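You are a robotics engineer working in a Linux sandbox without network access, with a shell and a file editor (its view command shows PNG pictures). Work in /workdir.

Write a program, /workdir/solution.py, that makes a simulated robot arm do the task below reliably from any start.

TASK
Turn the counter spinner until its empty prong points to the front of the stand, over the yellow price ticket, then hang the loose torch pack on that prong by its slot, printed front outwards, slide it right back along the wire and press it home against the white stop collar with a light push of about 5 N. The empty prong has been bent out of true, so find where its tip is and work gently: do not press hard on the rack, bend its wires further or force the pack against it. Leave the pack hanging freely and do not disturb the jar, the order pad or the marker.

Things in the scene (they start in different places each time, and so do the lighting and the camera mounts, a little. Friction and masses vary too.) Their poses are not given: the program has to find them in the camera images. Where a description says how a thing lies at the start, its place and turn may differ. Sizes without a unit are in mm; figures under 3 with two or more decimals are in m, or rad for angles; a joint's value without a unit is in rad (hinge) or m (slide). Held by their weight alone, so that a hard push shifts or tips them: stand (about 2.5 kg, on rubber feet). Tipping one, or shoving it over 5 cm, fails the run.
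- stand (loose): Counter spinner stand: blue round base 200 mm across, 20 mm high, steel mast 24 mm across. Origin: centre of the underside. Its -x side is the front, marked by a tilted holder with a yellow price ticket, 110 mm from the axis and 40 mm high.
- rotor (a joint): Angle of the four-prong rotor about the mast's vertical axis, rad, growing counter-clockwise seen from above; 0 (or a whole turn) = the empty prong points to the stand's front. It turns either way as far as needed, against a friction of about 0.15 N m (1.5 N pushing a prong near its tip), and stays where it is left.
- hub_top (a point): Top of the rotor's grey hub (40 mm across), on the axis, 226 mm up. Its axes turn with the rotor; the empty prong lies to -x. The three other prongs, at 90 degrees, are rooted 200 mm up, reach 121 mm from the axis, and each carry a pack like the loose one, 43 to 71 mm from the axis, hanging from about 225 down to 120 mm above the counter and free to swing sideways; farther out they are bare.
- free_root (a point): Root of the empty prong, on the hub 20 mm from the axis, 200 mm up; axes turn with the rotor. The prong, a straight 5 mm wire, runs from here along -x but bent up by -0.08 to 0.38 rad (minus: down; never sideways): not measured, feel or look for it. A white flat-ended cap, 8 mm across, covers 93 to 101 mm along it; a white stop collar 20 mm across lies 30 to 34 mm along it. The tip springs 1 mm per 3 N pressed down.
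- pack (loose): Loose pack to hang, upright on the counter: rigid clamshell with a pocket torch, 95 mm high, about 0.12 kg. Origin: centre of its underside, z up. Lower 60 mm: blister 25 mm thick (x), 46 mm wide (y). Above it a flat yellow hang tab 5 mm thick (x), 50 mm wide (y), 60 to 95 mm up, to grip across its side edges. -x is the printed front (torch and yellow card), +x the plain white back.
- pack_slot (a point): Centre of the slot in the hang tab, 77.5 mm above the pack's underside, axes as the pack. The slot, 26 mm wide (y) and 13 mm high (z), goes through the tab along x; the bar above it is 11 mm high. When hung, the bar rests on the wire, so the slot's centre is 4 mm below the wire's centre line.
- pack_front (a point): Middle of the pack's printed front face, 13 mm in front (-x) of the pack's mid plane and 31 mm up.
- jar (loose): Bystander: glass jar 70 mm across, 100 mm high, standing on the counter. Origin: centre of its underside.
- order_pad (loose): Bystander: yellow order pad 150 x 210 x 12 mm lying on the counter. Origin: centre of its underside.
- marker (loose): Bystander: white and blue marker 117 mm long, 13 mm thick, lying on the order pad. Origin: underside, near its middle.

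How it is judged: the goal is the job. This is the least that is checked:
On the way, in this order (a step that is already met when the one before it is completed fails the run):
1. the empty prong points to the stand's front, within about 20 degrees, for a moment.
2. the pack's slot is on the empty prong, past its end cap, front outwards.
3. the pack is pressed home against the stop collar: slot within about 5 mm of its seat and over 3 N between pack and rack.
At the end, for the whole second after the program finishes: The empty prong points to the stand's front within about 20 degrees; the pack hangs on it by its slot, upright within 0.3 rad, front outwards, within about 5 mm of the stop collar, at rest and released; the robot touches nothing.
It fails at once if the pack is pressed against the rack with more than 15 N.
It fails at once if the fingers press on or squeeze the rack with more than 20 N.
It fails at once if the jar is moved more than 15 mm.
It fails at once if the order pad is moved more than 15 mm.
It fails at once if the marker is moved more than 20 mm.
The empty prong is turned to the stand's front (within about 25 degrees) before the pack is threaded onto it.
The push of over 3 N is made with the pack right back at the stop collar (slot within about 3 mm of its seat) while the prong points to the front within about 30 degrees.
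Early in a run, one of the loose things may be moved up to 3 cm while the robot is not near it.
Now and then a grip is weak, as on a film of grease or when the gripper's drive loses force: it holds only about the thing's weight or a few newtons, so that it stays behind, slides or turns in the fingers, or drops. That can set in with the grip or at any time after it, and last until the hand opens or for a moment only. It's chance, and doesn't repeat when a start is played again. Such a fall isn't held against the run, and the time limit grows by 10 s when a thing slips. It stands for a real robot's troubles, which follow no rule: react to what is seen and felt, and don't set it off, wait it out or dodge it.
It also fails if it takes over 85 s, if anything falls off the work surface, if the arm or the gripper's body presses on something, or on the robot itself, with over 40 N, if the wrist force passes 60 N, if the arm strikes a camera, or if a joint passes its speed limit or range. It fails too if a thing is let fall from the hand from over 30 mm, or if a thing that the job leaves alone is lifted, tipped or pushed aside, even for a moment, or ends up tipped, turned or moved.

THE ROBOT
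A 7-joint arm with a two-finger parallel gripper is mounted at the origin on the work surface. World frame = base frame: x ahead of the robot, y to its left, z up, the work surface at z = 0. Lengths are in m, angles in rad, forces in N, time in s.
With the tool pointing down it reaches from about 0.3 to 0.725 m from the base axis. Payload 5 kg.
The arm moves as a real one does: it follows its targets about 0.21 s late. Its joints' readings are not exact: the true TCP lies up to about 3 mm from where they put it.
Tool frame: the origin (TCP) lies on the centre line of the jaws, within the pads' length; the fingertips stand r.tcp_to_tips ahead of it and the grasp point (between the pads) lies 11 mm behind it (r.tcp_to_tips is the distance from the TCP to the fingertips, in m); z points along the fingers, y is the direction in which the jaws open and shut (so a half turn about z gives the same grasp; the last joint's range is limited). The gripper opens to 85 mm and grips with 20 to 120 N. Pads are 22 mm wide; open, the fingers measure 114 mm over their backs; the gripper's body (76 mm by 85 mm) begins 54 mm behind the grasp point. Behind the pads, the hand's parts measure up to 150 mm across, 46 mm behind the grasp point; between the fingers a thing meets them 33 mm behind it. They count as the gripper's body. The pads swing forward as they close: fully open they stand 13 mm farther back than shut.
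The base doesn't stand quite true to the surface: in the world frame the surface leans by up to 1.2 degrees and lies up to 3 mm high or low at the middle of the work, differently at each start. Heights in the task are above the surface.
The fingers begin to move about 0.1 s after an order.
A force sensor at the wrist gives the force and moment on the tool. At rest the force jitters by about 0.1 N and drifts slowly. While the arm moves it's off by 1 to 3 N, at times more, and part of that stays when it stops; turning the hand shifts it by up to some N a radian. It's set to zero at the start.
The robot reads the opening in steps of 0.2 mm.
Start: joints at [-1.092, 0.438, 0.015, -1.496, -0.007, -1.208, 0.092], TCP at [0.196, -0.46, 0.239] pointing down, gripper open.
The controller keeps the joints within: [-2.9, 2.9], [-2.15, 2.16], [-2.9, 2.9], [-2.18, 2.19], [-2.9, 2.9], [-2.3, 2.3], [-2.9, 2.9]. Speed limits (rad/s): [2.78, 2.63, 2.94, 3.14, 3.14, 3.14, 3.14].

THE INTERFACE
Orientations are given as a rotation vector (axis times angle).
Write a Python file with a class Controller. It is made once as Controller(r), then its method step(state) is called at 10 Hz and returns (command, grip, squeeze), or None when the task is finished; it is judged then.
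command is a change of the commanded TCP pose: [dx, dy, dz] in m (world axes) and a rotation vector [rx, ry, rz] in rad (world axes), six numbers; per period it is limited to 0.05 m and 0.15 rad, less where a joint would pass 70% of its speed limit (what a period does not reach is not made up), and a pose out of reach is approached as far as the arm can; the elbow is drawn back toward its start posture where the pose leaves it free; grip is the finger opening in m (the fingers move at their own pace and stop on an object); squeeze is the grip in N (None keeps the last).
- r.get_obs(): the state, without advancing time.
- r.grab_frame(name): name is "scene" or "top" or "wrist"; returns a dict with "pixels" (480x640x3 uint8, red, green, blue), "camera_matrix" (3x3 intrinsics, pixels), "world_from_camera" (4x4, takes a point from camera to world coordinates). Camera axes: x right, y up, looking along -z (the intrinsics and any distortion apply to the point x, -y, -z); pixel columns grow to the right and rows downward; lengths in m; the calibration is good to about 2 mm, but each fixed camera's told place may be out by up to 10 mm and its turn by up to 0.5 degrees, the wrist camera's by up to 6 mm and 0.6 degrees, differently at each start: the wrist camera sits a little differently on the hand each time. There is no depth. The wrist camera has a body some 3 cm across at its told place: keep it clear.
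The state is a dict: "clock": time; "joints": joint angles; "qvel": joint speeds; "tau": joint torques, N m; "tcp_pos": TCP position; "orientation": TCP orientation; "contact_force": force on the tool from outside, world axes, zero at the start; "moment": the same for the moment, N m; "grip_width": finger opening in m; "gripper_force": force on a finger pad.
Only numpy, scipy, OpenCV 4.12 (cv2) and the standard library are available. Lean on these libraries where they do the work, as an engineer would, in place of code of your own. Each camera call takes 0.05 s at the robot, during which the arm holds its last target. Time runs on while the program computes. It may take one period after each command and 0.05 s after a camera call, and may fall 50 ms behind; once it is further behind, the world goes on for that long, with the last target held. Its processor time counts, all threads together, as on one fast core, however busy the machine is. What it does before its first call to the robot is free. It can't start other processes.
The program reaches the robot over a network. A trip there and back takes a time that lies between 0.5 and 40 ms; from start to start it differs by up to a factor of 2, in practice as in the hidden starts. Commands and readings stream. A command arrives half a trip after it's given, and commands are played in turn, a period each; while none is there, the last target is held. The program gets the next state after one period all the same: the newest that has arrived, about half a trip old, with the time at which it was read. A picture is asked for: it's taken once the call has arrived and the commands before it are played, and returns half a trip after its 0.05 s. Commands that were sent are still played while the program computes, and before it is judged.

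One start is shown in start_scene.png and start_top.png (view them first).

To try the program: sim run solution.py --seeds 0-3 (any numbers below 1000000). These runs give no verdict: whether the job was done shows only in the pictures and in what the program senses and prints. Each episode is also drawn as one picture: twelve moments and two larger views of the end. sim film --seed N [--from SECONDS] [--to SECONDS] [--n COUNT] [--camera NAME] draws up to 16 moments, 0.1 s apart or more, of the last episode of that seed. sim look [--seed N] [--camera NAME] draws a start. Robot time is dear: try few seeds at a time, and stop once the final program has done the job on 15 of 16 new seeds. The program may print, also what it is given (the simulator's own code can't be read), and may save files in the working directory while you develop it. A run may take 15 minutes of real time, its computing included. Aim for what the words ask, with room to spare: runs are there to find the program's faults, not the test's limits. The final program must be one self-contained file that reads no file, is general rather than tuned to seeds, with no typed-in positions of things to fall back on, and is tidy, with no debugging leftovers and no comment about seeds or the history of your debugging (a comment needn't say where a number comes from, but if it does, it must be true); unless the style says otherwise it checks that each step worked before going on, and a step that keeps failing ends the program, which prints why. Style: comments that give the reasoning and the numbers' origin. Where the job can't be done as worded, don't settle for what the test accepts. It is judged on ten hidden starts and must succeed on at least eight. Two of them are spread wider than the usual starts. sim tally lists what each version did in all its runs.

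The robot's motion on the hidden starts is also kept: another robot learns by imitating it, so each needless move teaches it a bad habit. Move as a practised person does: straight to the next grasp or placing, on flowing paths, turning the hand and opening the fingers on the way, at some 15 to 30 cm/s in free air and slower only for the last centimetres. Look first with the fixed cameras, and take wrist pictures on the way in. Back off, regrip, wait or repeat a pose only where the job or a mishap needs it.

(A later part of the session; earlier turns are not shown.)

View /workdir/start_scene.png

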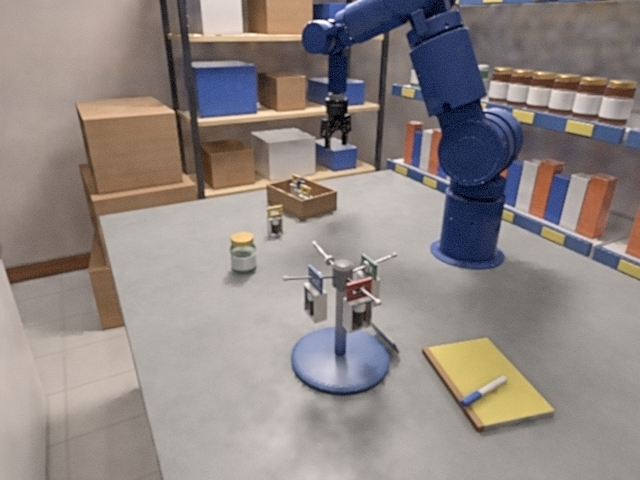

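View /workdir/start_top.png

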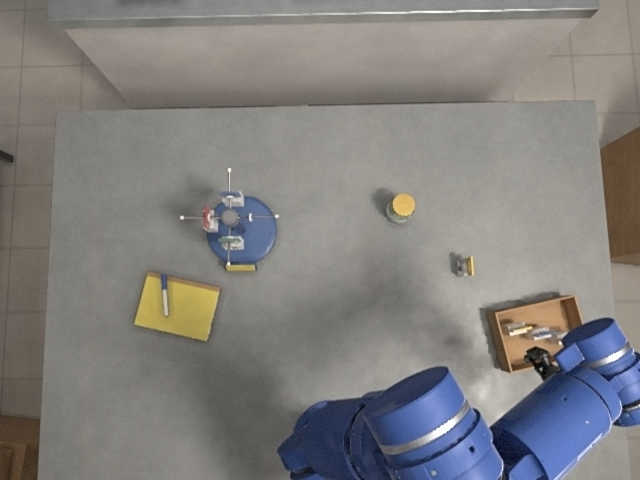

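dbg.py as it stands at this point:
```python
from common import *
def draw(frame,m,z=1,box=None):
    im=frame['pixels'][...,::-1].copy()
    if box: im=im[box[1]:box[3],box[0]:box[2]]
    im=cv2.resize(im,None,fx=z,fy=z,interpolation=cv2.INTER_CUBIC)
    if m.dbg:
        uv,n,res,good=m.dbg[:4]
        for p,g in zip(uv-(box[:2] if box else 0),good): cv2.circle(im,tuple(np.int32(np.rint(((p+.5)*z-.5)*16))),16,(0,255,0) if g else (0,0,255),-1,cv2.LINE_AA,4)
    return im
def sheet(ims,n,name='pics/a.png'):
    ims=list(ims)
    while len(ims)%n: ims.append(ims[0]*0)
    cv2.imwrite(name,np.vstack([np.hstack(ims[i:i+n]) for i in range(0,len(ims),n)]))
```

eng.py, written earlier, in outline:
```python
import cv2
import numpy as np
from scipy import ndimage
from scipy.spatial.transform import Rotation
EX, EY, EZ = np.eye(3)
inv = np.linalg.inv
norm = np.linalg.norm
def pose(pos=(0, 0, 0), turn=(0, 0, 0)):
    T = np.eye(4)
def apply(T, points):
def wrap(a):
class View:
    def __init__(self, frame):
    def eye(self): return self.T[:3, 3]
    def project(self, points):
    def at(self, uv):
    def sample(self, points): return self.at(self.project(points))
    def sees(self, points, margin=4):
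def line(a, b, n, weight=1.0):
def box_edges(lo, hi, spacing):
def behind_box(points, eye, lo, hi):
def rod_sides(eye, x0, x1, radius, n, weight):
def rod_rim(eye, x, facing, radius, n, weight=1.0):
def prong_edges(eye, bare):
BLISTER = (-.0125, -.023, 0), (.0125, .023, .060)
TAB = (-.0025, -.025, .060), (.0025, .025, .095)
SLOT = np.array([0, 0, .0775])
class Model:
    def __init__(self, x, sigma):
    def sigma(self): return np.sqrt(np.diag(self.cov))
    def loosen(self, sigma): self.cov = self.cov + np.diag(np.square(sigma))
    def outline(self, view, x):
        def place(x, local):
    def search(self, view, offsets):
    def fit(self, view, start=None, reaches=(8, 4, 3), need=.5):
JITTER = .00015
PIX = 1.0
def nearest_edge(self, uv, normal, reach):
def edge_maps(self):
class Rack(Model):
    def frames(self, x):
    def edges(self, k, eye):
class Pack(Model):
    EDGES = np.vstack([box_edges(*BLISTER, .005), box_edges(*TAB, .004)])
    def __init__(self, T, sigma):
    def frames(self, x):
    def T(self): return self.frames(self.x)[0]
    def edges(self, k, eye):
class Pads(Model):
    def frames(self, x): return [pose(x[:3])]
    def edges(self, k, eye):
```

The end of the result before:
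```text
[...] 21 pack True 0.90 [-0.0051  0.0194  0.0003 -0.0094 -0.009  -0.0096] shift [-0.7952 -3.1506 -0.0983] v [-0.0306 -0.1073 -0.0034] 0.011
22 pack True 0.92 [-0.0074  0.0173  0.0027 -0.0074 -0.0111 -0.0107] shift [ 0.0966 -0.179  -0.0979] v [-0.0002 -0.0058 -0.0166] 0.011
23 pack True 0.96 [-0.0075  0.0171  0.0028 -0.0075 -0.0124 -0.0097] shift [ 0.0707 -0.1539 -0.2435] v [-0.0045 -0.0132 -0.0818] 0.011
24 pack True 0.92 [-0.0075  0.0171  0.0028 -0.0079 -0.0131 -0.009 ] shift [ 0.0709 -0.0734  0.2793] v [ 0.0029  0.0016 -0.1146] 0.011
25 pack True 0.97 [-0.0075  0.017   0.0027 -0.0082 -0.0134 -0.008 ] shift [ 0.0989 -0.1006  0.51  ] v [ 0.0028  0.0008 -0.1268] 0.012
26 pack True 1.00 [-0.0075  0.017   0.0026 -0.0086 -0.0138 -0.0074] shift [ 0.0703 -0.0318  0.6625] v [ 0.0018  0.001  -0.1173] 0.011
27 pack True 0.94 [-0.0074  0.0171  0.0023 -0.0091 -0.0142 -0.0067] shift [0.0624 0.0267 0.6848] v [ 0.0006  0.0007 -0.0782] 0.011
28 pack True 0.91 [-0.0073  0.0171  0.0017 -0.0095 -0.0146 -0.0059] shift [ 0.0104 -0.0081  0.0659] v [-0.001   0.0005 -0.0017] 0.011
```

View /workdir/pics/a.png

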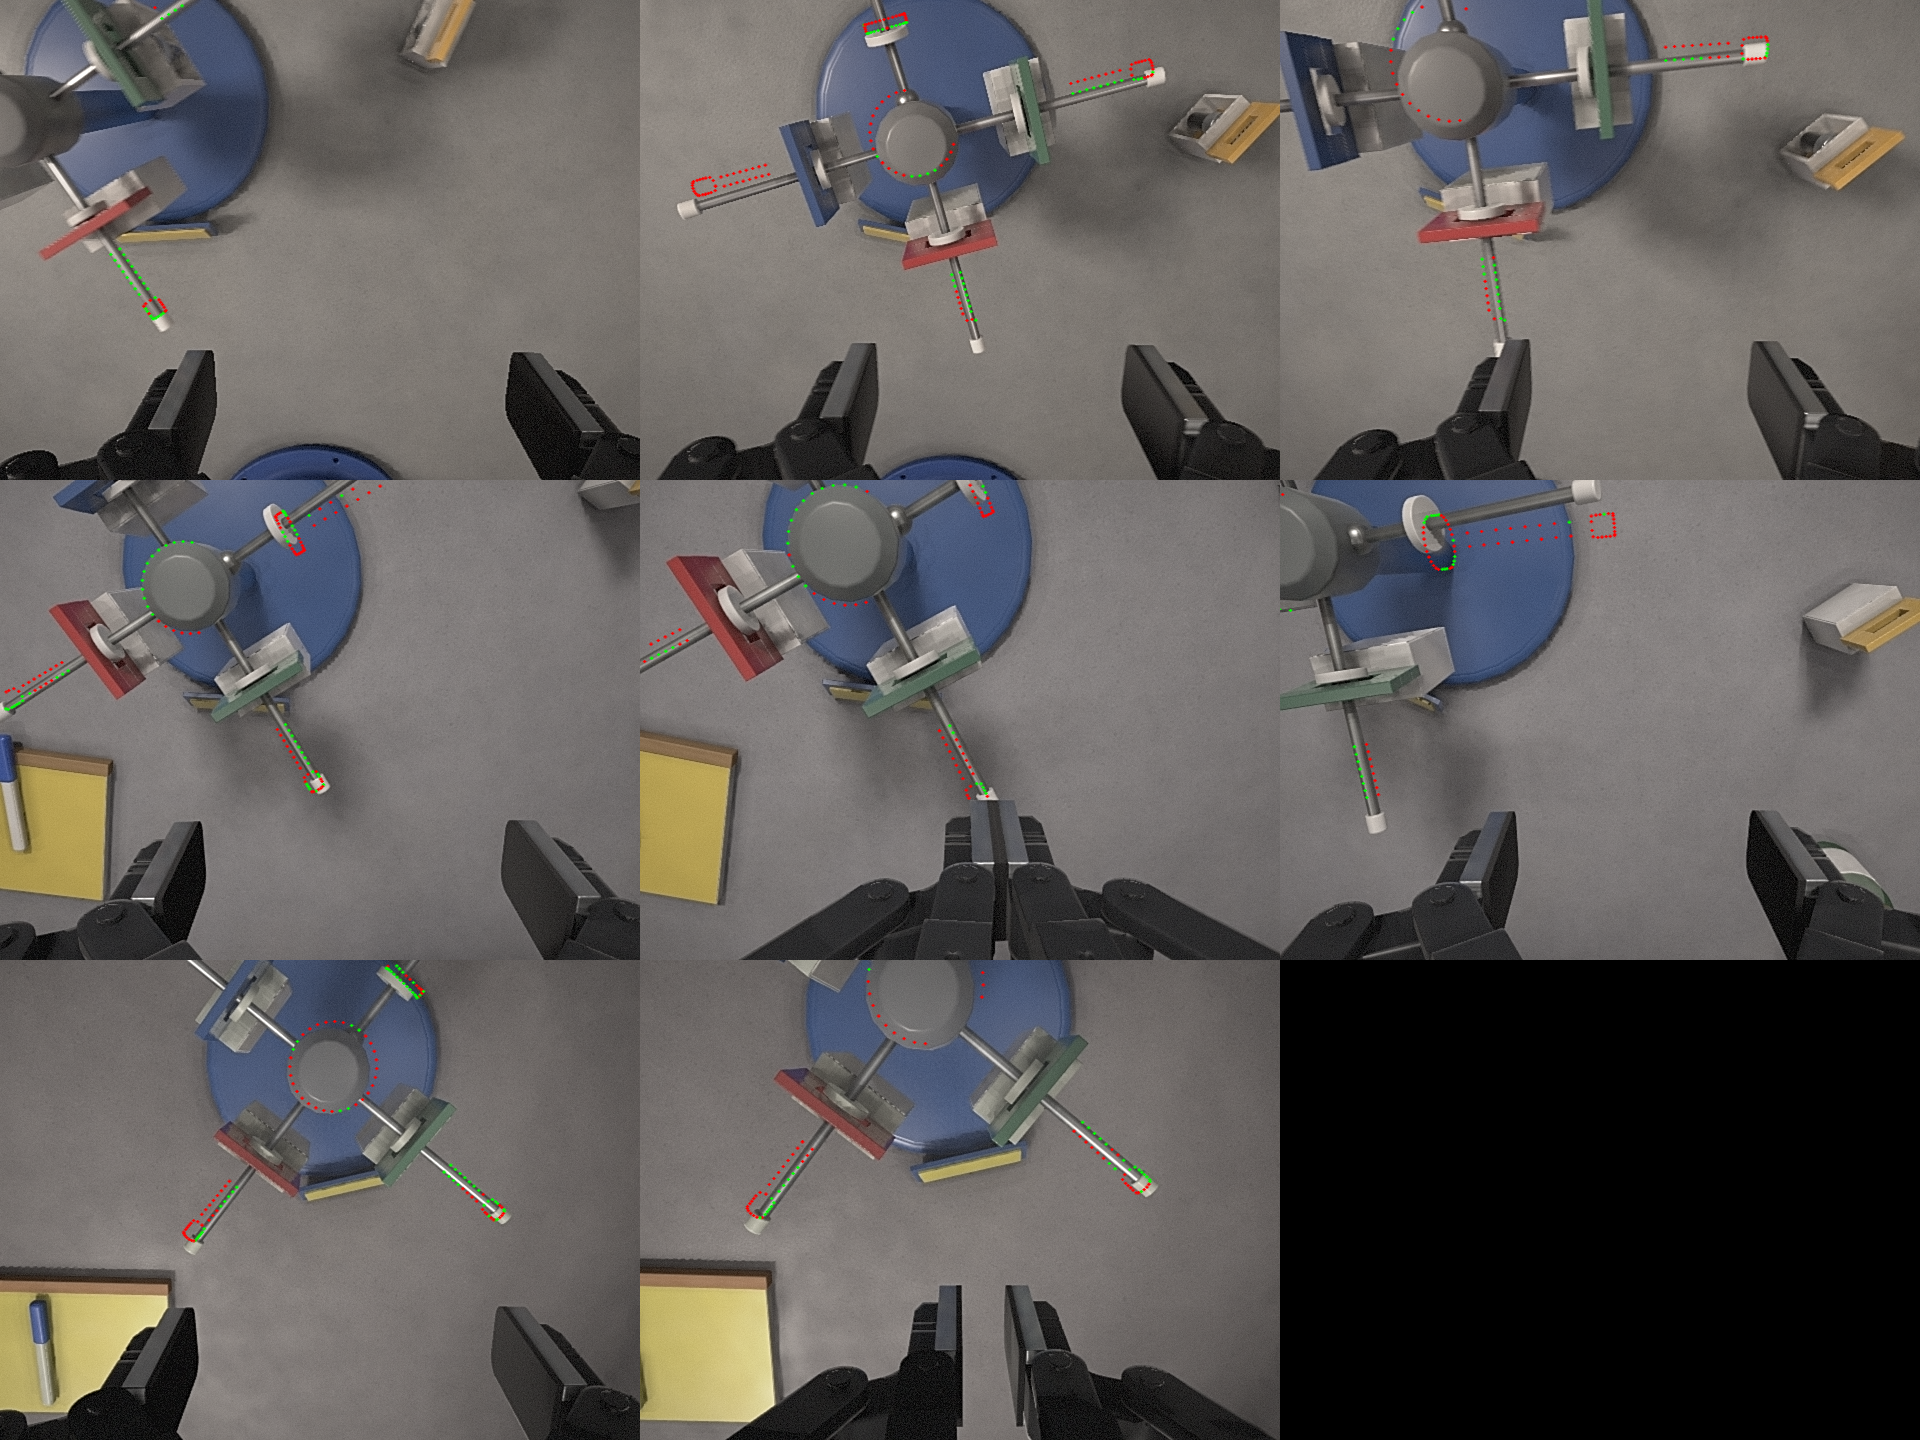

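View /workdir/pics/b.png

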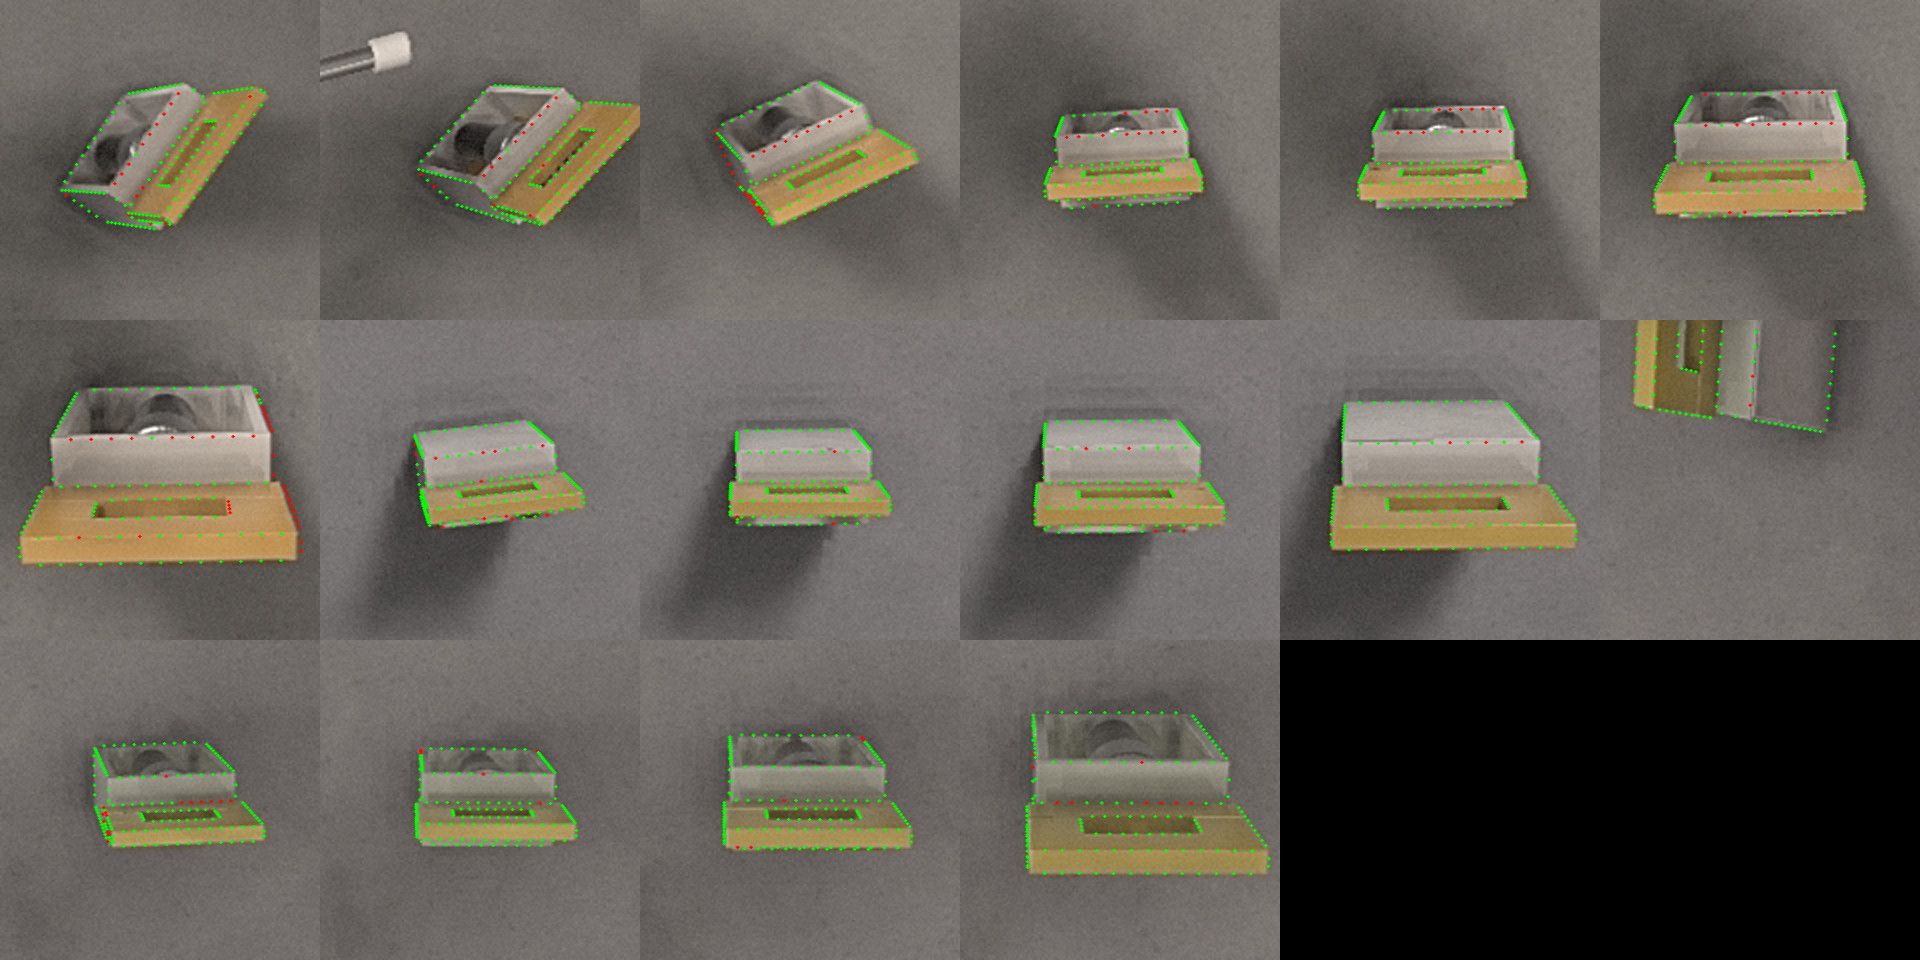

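```bash
cd /workdir; export OPENBLAS_NUM_THREADS=1; cat > t3.py <<'E'
from dbg import *
from eng import *
import eng,time,sys
class R2(Rack):
    def frames(self, x):
        rotor = pose(x[:3], [x[3], x[4], 0]) @ pose(turn=x[5] * EZ)
        return [rotor @ pose(turn=k * np.pi / 2 * EZ) @ pose(.020 * EX, -x[6 if k==0 else 7] * EY) for k in range(4)] + [rotor @ pose(x[8]*EZ,-np.pi / 2 * EY)]
E=[pickle.load(open(f,'rb')) for f in sorted(glob.glob('data/e1*'))]
O=pickle.load(open('data/t2.pk','rb'))
ims=[]
for (log,fr,(S,P,top)),(off,HE,_),idx in zip(E,O,([8,7,9,10,11,12,13,6],[11,10,12,13,14,15,16,9],[12,11,13,14,15,16,17,10])):
    rack=R2([*S[0],.2,0,0,S[4],.15,.12,0],[.02,.02,.005,.012,.012,.06,.15,.05,.002])
    ts=np.array([l[0]['clock'] for l in log]);ps=np.array([l[0]['tcp_pos'] for l in log]);vs=np.gradient(ps,ts,axis=0);obs=[]
    for i in idx:
        f,o,k=fr[i]
        v=View(f);hand=v.T@inv(HE);v.T=hand@pose(-off)@HE;v.blocked[320:]=1
        vel=vs[min(k+1,len(vs)-1)];v.smear=vel*.015
        s=None
        if not rack.hits:
            s=rack.search(v,lattice(9,{0:(.04,.002),1:(.04,.002),5:(.06,.03),7:(.1,.05)}))
        x0=rack.x
        if s is not None: rack.x=s
        s=rack.search(v,lattice(9,{6:(.25,.02)}))
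        rack.x=x0
        ok=rack.fit(v,s)
        print(i,'rack',ok,'%.2f'%rack.share,rack.x,rack.sigma[[2,6,7]],'shift',rack.dbg[4]*1e3,'v',vel)
        ims.append(draw(f,rack,1))
sheet(ims[::3]+[ims[16]],3)
E
python3 t3.py
```

View /workdir/pics/a.png

```text
8 rack True 0.78 [ 0.4698  0.013   0.1951 -0.0065 -0.0039  0.2709  0.2541  0.1321 -0.003 ] [0.0013 0.0156 0.0226] shift [0.005  0.0084 0.0151] v [-0.0067 -0.012  -0.0152]
7 rack True 0.71 [ 0.4698  0.013   0.1966 -0.0036 -0.0049  0.2702  0.2562  0.111  -0.0051] [0.0007 0.0118 0.0149] shift [-0.2863 -0.4652 -0.062 ] v [0.0445 0.0968 0.0112]
9 rack True 0.80 [ 0.4697  0.013   0.1967 -0.0055 -0.0055  0.2704  0.2559  0.1074 -0.0056] [0.0007 0.0098 0.0131] shift [0.0903 0.0578 0.1717] v [-0.0772 -0.0512 -0.1289]
10 rack True 0.90 [ 0.4696  0.0129  0.1966 -0.0056 -0.0063  0.2703  0.2548  0.105  -0.0058] [0.0006 0.0094 0.0125] shift [0.0844 0.0842 0.0088] v [-0.0065 -0.0084  0.0003]
11 rack True 0.92 [ 0.4696  0.0129  0.1966 -0.0057 -0.0074  0.2702  0.2536  0.1041 -0.0059] [0.0006 0.0092 0.0121] shift [0.0378 0.0698 0.0084] v [ 0.0347 -0.0676  0.0003]
12 rack True 0.82 [ 0.4697  0.0129  0.1966 -0.006  -0.0077  0.2704  0.2537  0.1062 -0.0057] [0.0006 0.0091 0.012 ] shift [-0.1925  0.0912 -0.021 ] v [ 0.0617 -0.1789 -0.003 ]
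13 rack False 0.41 [ 0.4697  0.0129  0.1966 -0.006  -0.0077  0.2704  0.2537  0.1062 -0.0057] [0.0006 0.0091 0.012 ] shift [ 0.1205 -0.624  -0.0165] v [ 0.0598 -0.1926 -0.0049]
6 rack True 0.51 [ 0.4697  0.0129  0.1965 -0.0063 -0.0091  0.2704  0.2526  0.1062 -0.0057] [0.0006 0.0088 0.0119] shift [0.3752 0.8291 0.2666] v [0.0703 0.1484 0.0468]
11 rack True 0.84 [ 0.5758  0.1564  0.1975  0.0024 -0.0022  5.1947  0.3094  0.1613 -0.0015] [0.0013 0.0152 0.0264] shift [0.0049 0.0008 0.0127] v [-0.0094 -0.0018 -0.021 ]
10 rack True 0.85 [ 0.5757  0.1565  0.1985 -0.0027 -0.005   5.1956  0.3049  0.1526 -0.0033] [0.001  0.0111 0.0173] shift [-0.1351 -0.3721 -0.0318] v [0.038  0.0756 0.0067]
12 rack True 0.88 [ 0.5757  0.1565  0.1986 -0.0031 -0.0066  5.1956  0.3025  0.1523 -0.0035] [0.0008 0.0093 0.0152] shift [-0.0734  0.0012 -0.0706] v [-0.0749 -0.0551 -0.1227]
13 rack True 0.88 [ 0.5758  0.1566  0.1989 -0.0038 -0.0074  5.1957  0.3002  0.1503 -0.0039] [0.0008 0.0084 0.0148] shift [-0.0643 -0.1083 -0.0034] v [-0.0031 -0.0077  0.0002]
14 rack True 0.88 [ 0.5759  0.1566  0.1991 -0.0044 -0.0082  5.1958  0.2976  0.148  -0.0042] [0.0008 0.0078 0.0145] shift [-0.0352 -0.0797  0.0018] v [ 0.0358 -0.051   0.0115]
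15 rack True 0.98 [ 0.5759  0.1567  0.1995 -0.0056 -0.01    5.196   0.2946  0.1463 -0.0047] [0.0007 0.0071 0.0137] shift [ 0.003  -0.3301 -0.0228] v [ 0.0708 -0.1765 -0.0014]
16 rack True 0.94 [ 0.5759  0.1567  0.1997 -0.0056 -0.0106  5.196   0.2931  0.143  -0.005 ] [0.0005 0.0064 0.0108] shift [ 0.4383 -1.0927 -0.0367] v [ 0.0881 -0.2014 -0.0038]
9 rack True 0.82 [ 0.5759  0.1567  0.2    -0.0059 -0.0097  5.196   0.2925  0.1393 -0.0052] [0.0005 0.0061 0.01  ] shift [-0.1476 -0.5488 -0.0785] v [0.0622 0.1207 0.0154]
12 rack True 0.88 [ 0.6794  0.1529  0.1924 -0.0136  0.0032  5.61    0.0875  0.1763 -0.0027] [0.0011 0.0165 0.0249] shift [ 0.0272 -0.0077  0.1119] v [-0.0106  0.0036 -0.0402]
11 rack True 0.88 [ 0.6793  0.1529  0.1927 -0.0157  0.0051  5.6102  0.0879  0.1691 -0.0028] [0.001  0.0163 0.0223] shift [0.1457 0.174  0.0055] v [0.0435 0.0706 0.0056]
13 rack True 0.89 [ 0.6793  0.1529  0.1928 -0.0181  0.0052  5.6106  0.0868  0.1678 -0.0034] [0.0008 0.012  0.0196] shift [-0.0189  0.0296  0.0409] v [-0.0796 -0.0549 -0.118 ]
14 rack True 0.85 [ 0.6792  0.1528  0.1928 -0.0199  0.0072  5.6107  0.0872  0.162  -0.0038] [0.0008 0.0119 0.018 ] shift [0.0123 0.1148 0.0132] v [-0.0017 -0.0036  0.0021]
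15 rack True 0.86 [ 0.6792  0.1528  0.1929 -0.0209  0.0082  5.6107  0.0874  0.1591 -0.0039] [0.0007 0.0118 0.0172] shift [0.0775 0.1749 0.0043] v [-0.0122 -0.04    0.0004]
16 rack True 0.86 [ 0.6791  0.1528  0.193  -0.0214  0.0094  5.6107  0.088   0.1552 -0.004 ] [0.0007 0.0118 0.0166] shift [ 0.08    0.2035 -0.0031] v [-0.0254 -0.1398  0.0025]
17 rack True 0.95 [ 0.6791  0.1528  0.193  -0.0215  0.0095  5.6106  0.0879  0.1554 -0.004 ] [0.0007 0.0117 0.0161] shift [ 0.0987  0.0763 -0.0153] v [-0.0383 -0.1976  0.0026]
10 rack True 0.82 [ 0.6791  0.1528  0.1931 -0.0212  0.0101  5.6106  0.0886  0.1532 -0.004 ] [0.0007 0.0117 0.0156] shift [ 0.1308  0.147  -0.0069] v [0.0721 0.1143 0.0121]
```

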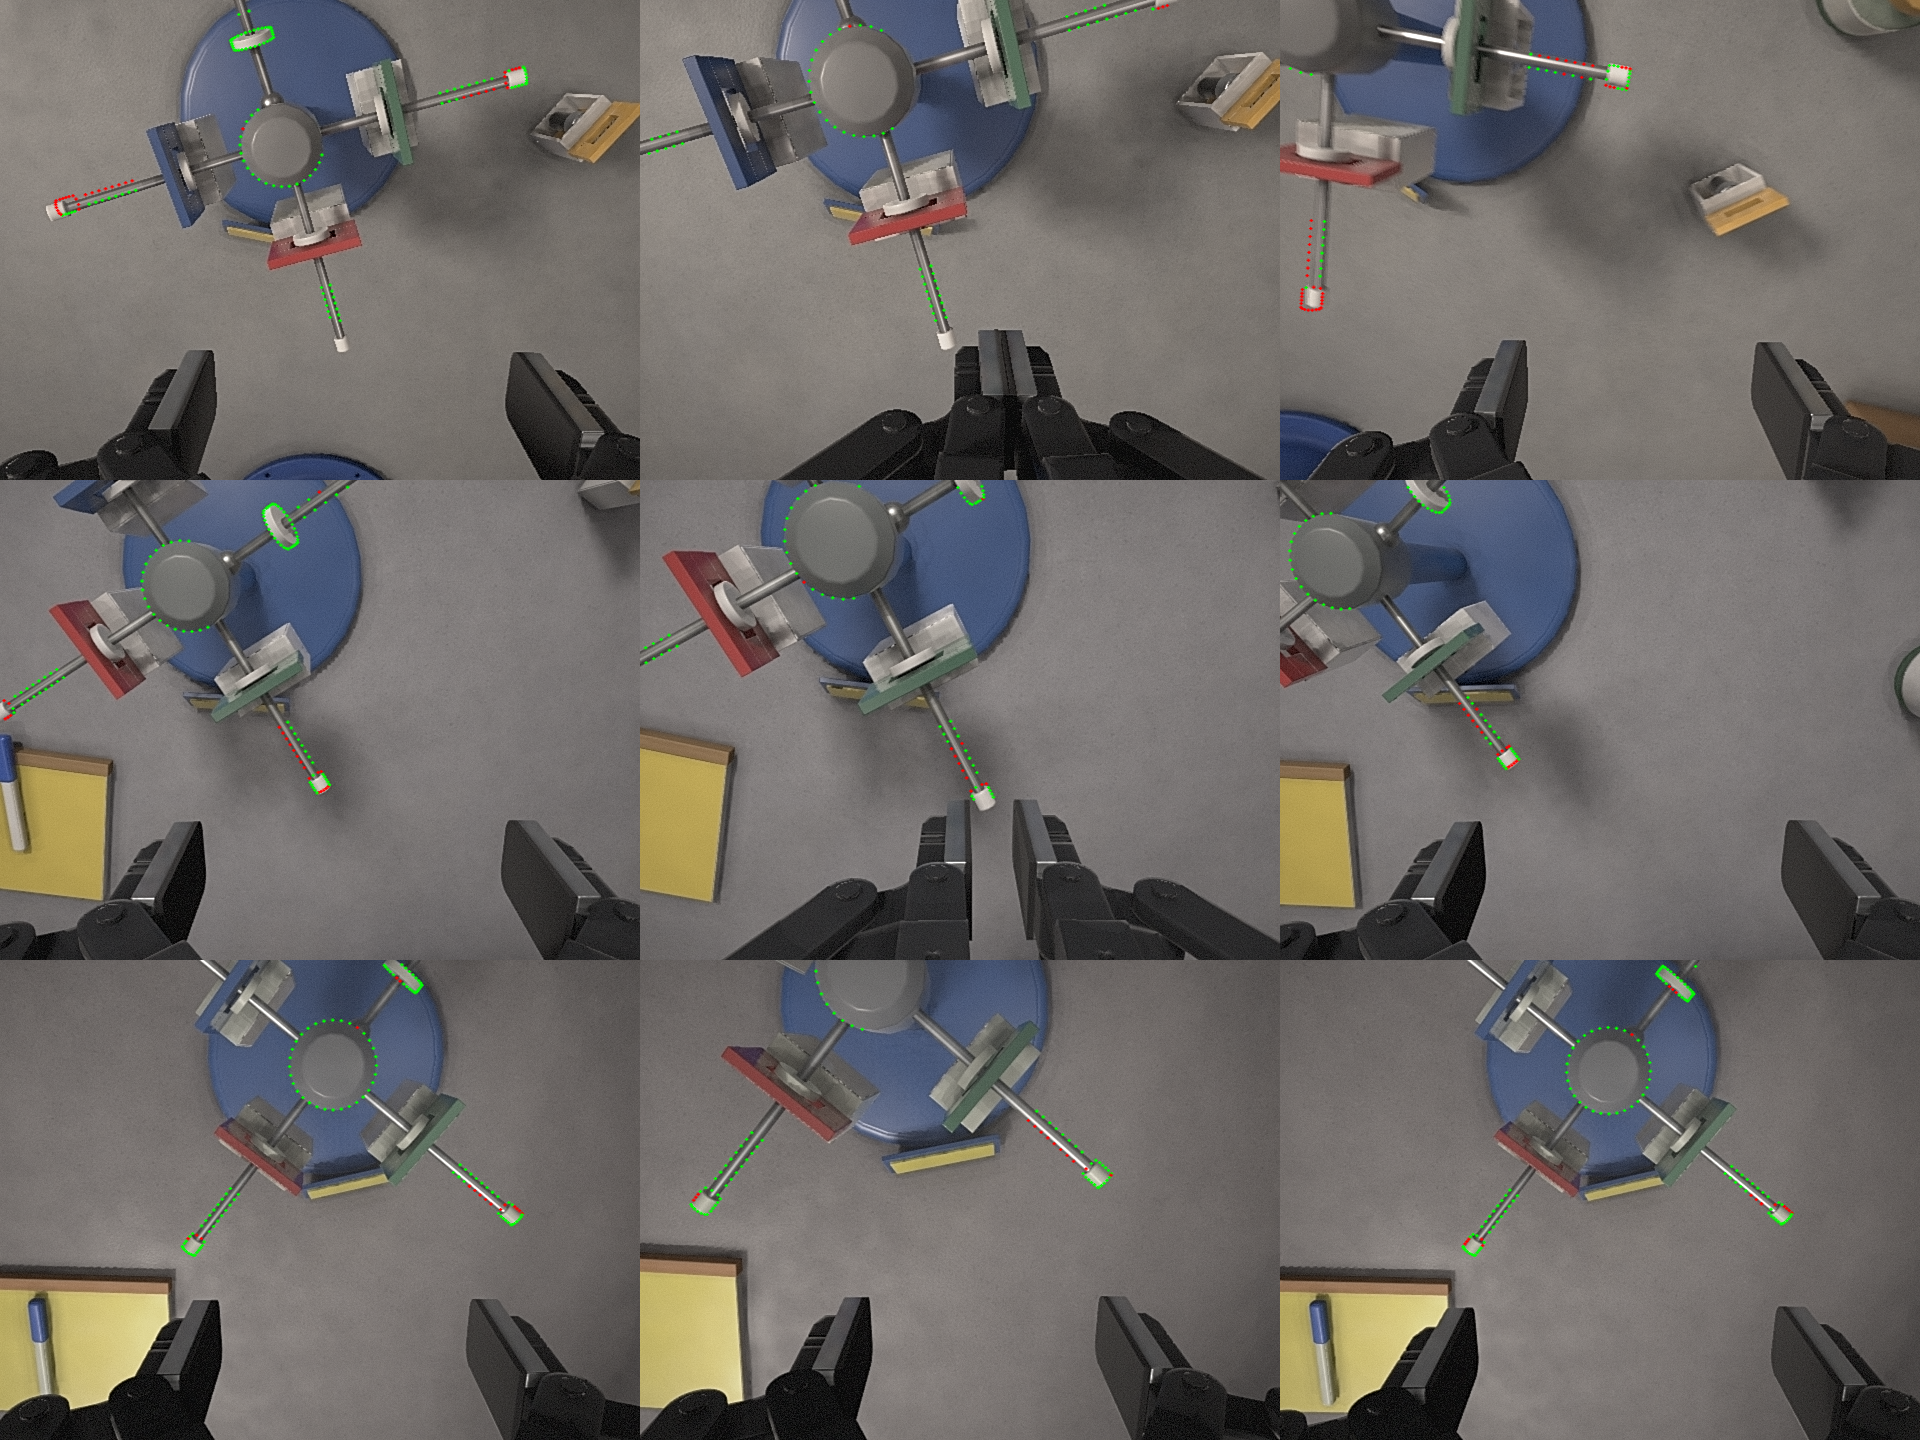

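```bash
cd /workdir; export OPENBLAS_NUM_THREADS=1; cat > t4.py <<'E'
from dbg import *
from eng import *
import eng,time,sys
from scipy.optimize import least_squares
class R2(Rack):
    def frames(self, x):
        rotor = pose(x[:3], [x[3], x[4], 0]) @ pose(turn=x[5] * EZ)
        return [rotor @ pose(turn=k * np.pi / 2 * EZ) @ pose(.020 * EX, -x[6 if k==0 else 7] * EY) for k in range(4)] + [rotor @ pose(x[8]*EZ,-np.pi / 2 * EY)]
def corr(m,v):
    x=m.dbg[5]; v.T[:3,3]+=m.dbg[4]; out=[]
    for k,T in enumerate(m.frames(x)):
        r=m.edges(k,apply(inv(T),v.eye)); P=apply(T,r[:,:3]); ok=v.sees(P); r=r[ok];P=P[ok]
        if not len(P): continue
        uv=v.project(P); a=v.project(apply(T,r[:,:3]+1e-4*r[:,3:6]))-uv; a/=norm(a,axis=1,keepdims=True); n=a[:,::-1]*[1,-1]
        g,s=v.nearest_edge(uv,n,4); ok=s>2
        out.append((k,r[ok,:3],(uv+g[:,None]*n)[ok],n[ok],r[ok,6]))
    return out
E=[pickle.load(open(f,'rb')) for f in sorted(glob.glob('data/e1*'))]
O=pickle.load(open('data/t2.pk','rb'))
X0=[[0.4698,0.013,0.197,0,0,0.2709,0.2541,.15,-.003],[0.5758,0.1564,0.1975,0,0,5.1947,0.3094,.15,-.003],[0.6794,0.1529,0.1924,-0.0136,0.0032,5.61,0.0875,.15,-.003]]
for (log,fr,(S,P,top)),(off,HE,ob),idx,x0 in zip(E,O,(range(7,14),range(9,17),range(10,18)),X0):
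    ts=np.array([l[0]['clock'] for l in log]);ps=np.array([l[0]['tcp_pos'] for l in log]);vs=np.gradient(ps,ts,axis=0)
    ys=np.gradient(np.unwrap([np.arctan2(*pose(turn=l[0]['orientation'])[1::-1,0]) for l in log]),ts)
    C=[];PT=ob[-1][4]
    for i,(f,o,k) in enumerate(fr):
        for kind in 'rp':
            v=View(f);hand=v.T@inv(HE);v.T=hand@pose(-off)@HE;v.blocked[320:]=1;kk=min(k+1,len(vs)-1)
            if kind=='r':
                if i not in idx: continue
                m=R2(x0,[.003,.003,.004,.02,.02,.03,.05,.001,.003]);ok=m.fit(v,None,(12,8,4,3),.6)
            else:
                m=Pack(PT,[.003]*3+[.02]*3);ok=i>6 and m.fit(v,None,(6,4,3),.8)
            if ok: C.append((kind,hand,vs[kk],ys[kk],corr(m,v)))
    K=v.K;R=R2(x0,[1]*9);Pm=Pack(PT,[1]*6)
    def res(z,free):
        out=[];mt=z[15:21];k1,fs,lat,rs,cx,cy=z[21:27]*free
        for kind,hand,vel,yv,cs in C:
            Fs=R.frames(z[:9]) if kind=='r' else Pm.frames(z[9:15])
            for k,L,uv,n,w in cs:
                W=apply(Fs[k],L); dt=lat+rs*(uv[:,1:]-240)/480
                W=W+dt*(vel+np.cross(yv*EZ,W-hand[:3,3]))
                c=apply(inv(hand@pose(-off)@HE@pose(mt[:3],mt[3:])),W); p=c[:,:2]/c[:,2:]
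                p=p*(1+k1*(p**2).sum(1,keepdims=True))*K[0,0]*(1+fs)+K[:2,2]+[cx,cy]
                out.append(((p-uv)*n).sum(1)*w)
        return np.r_[np.concatenate(out),mt[:3]/.004,mt[3:]/.01,z[21:27]/[1,1,1,1,10,10]]
    for free in([0,0,0,0,0,0],[1,0,0,0,0,0],[0,0,1,1,0,0],[1,1,1,1,0,0]):
        r=least_squares(res,np.r_[x0,np.zeros(18)],args=(np.array(free),),loss='soft_l1',f_scale=.5,x_scale='jac',max_nfev=25)
        print(len(C),'cost %.0f mad %.2f'%(r.cost,np.median(abs(r.fun))),r.x[2:9],'mount',r.x[15:21]*1e3,'k1,f,lat,rs',r.x[21:25])
E
python3 t4.py
```

```text
22 cost 397 mad 0.32 [ 0.2267  0.0502 -0.0104  0.2779  0.2378  0.1675 -0.007 ] mount [  1.0162   8.5293 -27.7988  -1.9975  -4.7943  -7.7156] k1,f,lat,rs [0. 0. 0. 0.]
22 cost 389 mad 0.31 [ 0.2244  0.0517 -0.0111  0.2784  0.2411  0.1617 -0.0074] mount [  1.2548   8.0999 -24.4826  -1.8646  -4.7096  -8.291 ] k1,f,lat,rs [-0.0104  0.      0.      0.    ]
22 cost 363 mad 0.27 [ 0.2091  0.0481 -0.0033  0.2787  0.2412  0.1758 -0.0068] mount [  0.9079   3.0865 -11.1723  -3.3789  -4.0755  -8.8656] k1,f,lat,rs [-0.     -0.      0.0041  0.0059]
22 cost 358 mad 0.28 [ 0.2103  0.0493 -0.0056  0.2786  0.2421  0.1729 -0.0067] mount [  1.0242   3.6834 -12.8004  -2.4849  -4.0758  -8.7786] k1,f,lat,rs [-0.0084  0.0049  0.0033  0.0033]
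19 cost 227 mad 0.26 [ 0.2137 -0.0089  0.0002  5.1942  0.2962  0.0994 -0.0076] mount [  1.2335   3.539  -10.6066   2.4127  -2.648    0.7094] k1,f,lat,rs [0. 0. 0. 0.]
19 cost 224 mad 0.25 [ 0.2123 -0.0079  0.0004  5.1943  0.2974  0.1006 -0.0075] mount [ 1.3993  3.4539 -8.9021  2.3794 -2.531   0.5497] k1,f,lat,rs [-0.0068  0.      0.      0.    ]
19 cost 226 mad 0.25 [ 0.2156 -0.0089 -0.0002  5.1939  0.2962  0.0998 -0.0076] mount [  1.285    3.9458 -12.3917   2.5512  -2.8265   1.0332] k1,f,lat,rs [-0.     -0.     -0.      0.0019]
19 cost 223 mad 0.25 [ 0.2131 -0.008  -0.0012  5.1941  0.2968  0.1035 -0.0074] mount [ 1.4076  3.6954 -9.5542  2.2857 -2.7554  0.7814] k1,f,lat,rs [-0.0059 -0.0014 -0.0003 -0.0001]
18 cost 235 mad 0.29 [ 0.1943 -0.0284  0.0164  5.6098  0.0973  0.1307 -0.0059] mount [-0.7778 -0.2031 -0.2846 -0.8907  2.0194  2.9032] k1,f,lat,rs [0. 0. 0. 0.]
18 cost 234 mad 0.29 [ 0.1938 -0.0276  0.0126  5.6099  0.0947  0.1332 -0.006 ] mount [-0.5424  0.3847  0.8829 -0.8777  2.1803  2.7761] k1,f,lat,rs [-0.0085  0.      0.      0.    ]
18 cost 233 mad 0.27 [ 0.1943 -0.0285  0.016   5.61    0.0973  0.1285 -0.0061] mount [-0.8089 -0.1948 -0.1616 -0.6345  1.7745  2.8365] k1,f,lat,rs [ 0.     -0.     -0.001  -0.0043]
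18 cost 232 mad 0.28 [ 0.1933 -0.028   0.0122  5.61    0.0934  0.1317 -0.006 ] mount [-0.6933  0.0514  0.6734 -0.5915  2.1514  2.8045] k1,f,lat,rs [-0.0087  0.0032 -0.0009 -0.0045]
```

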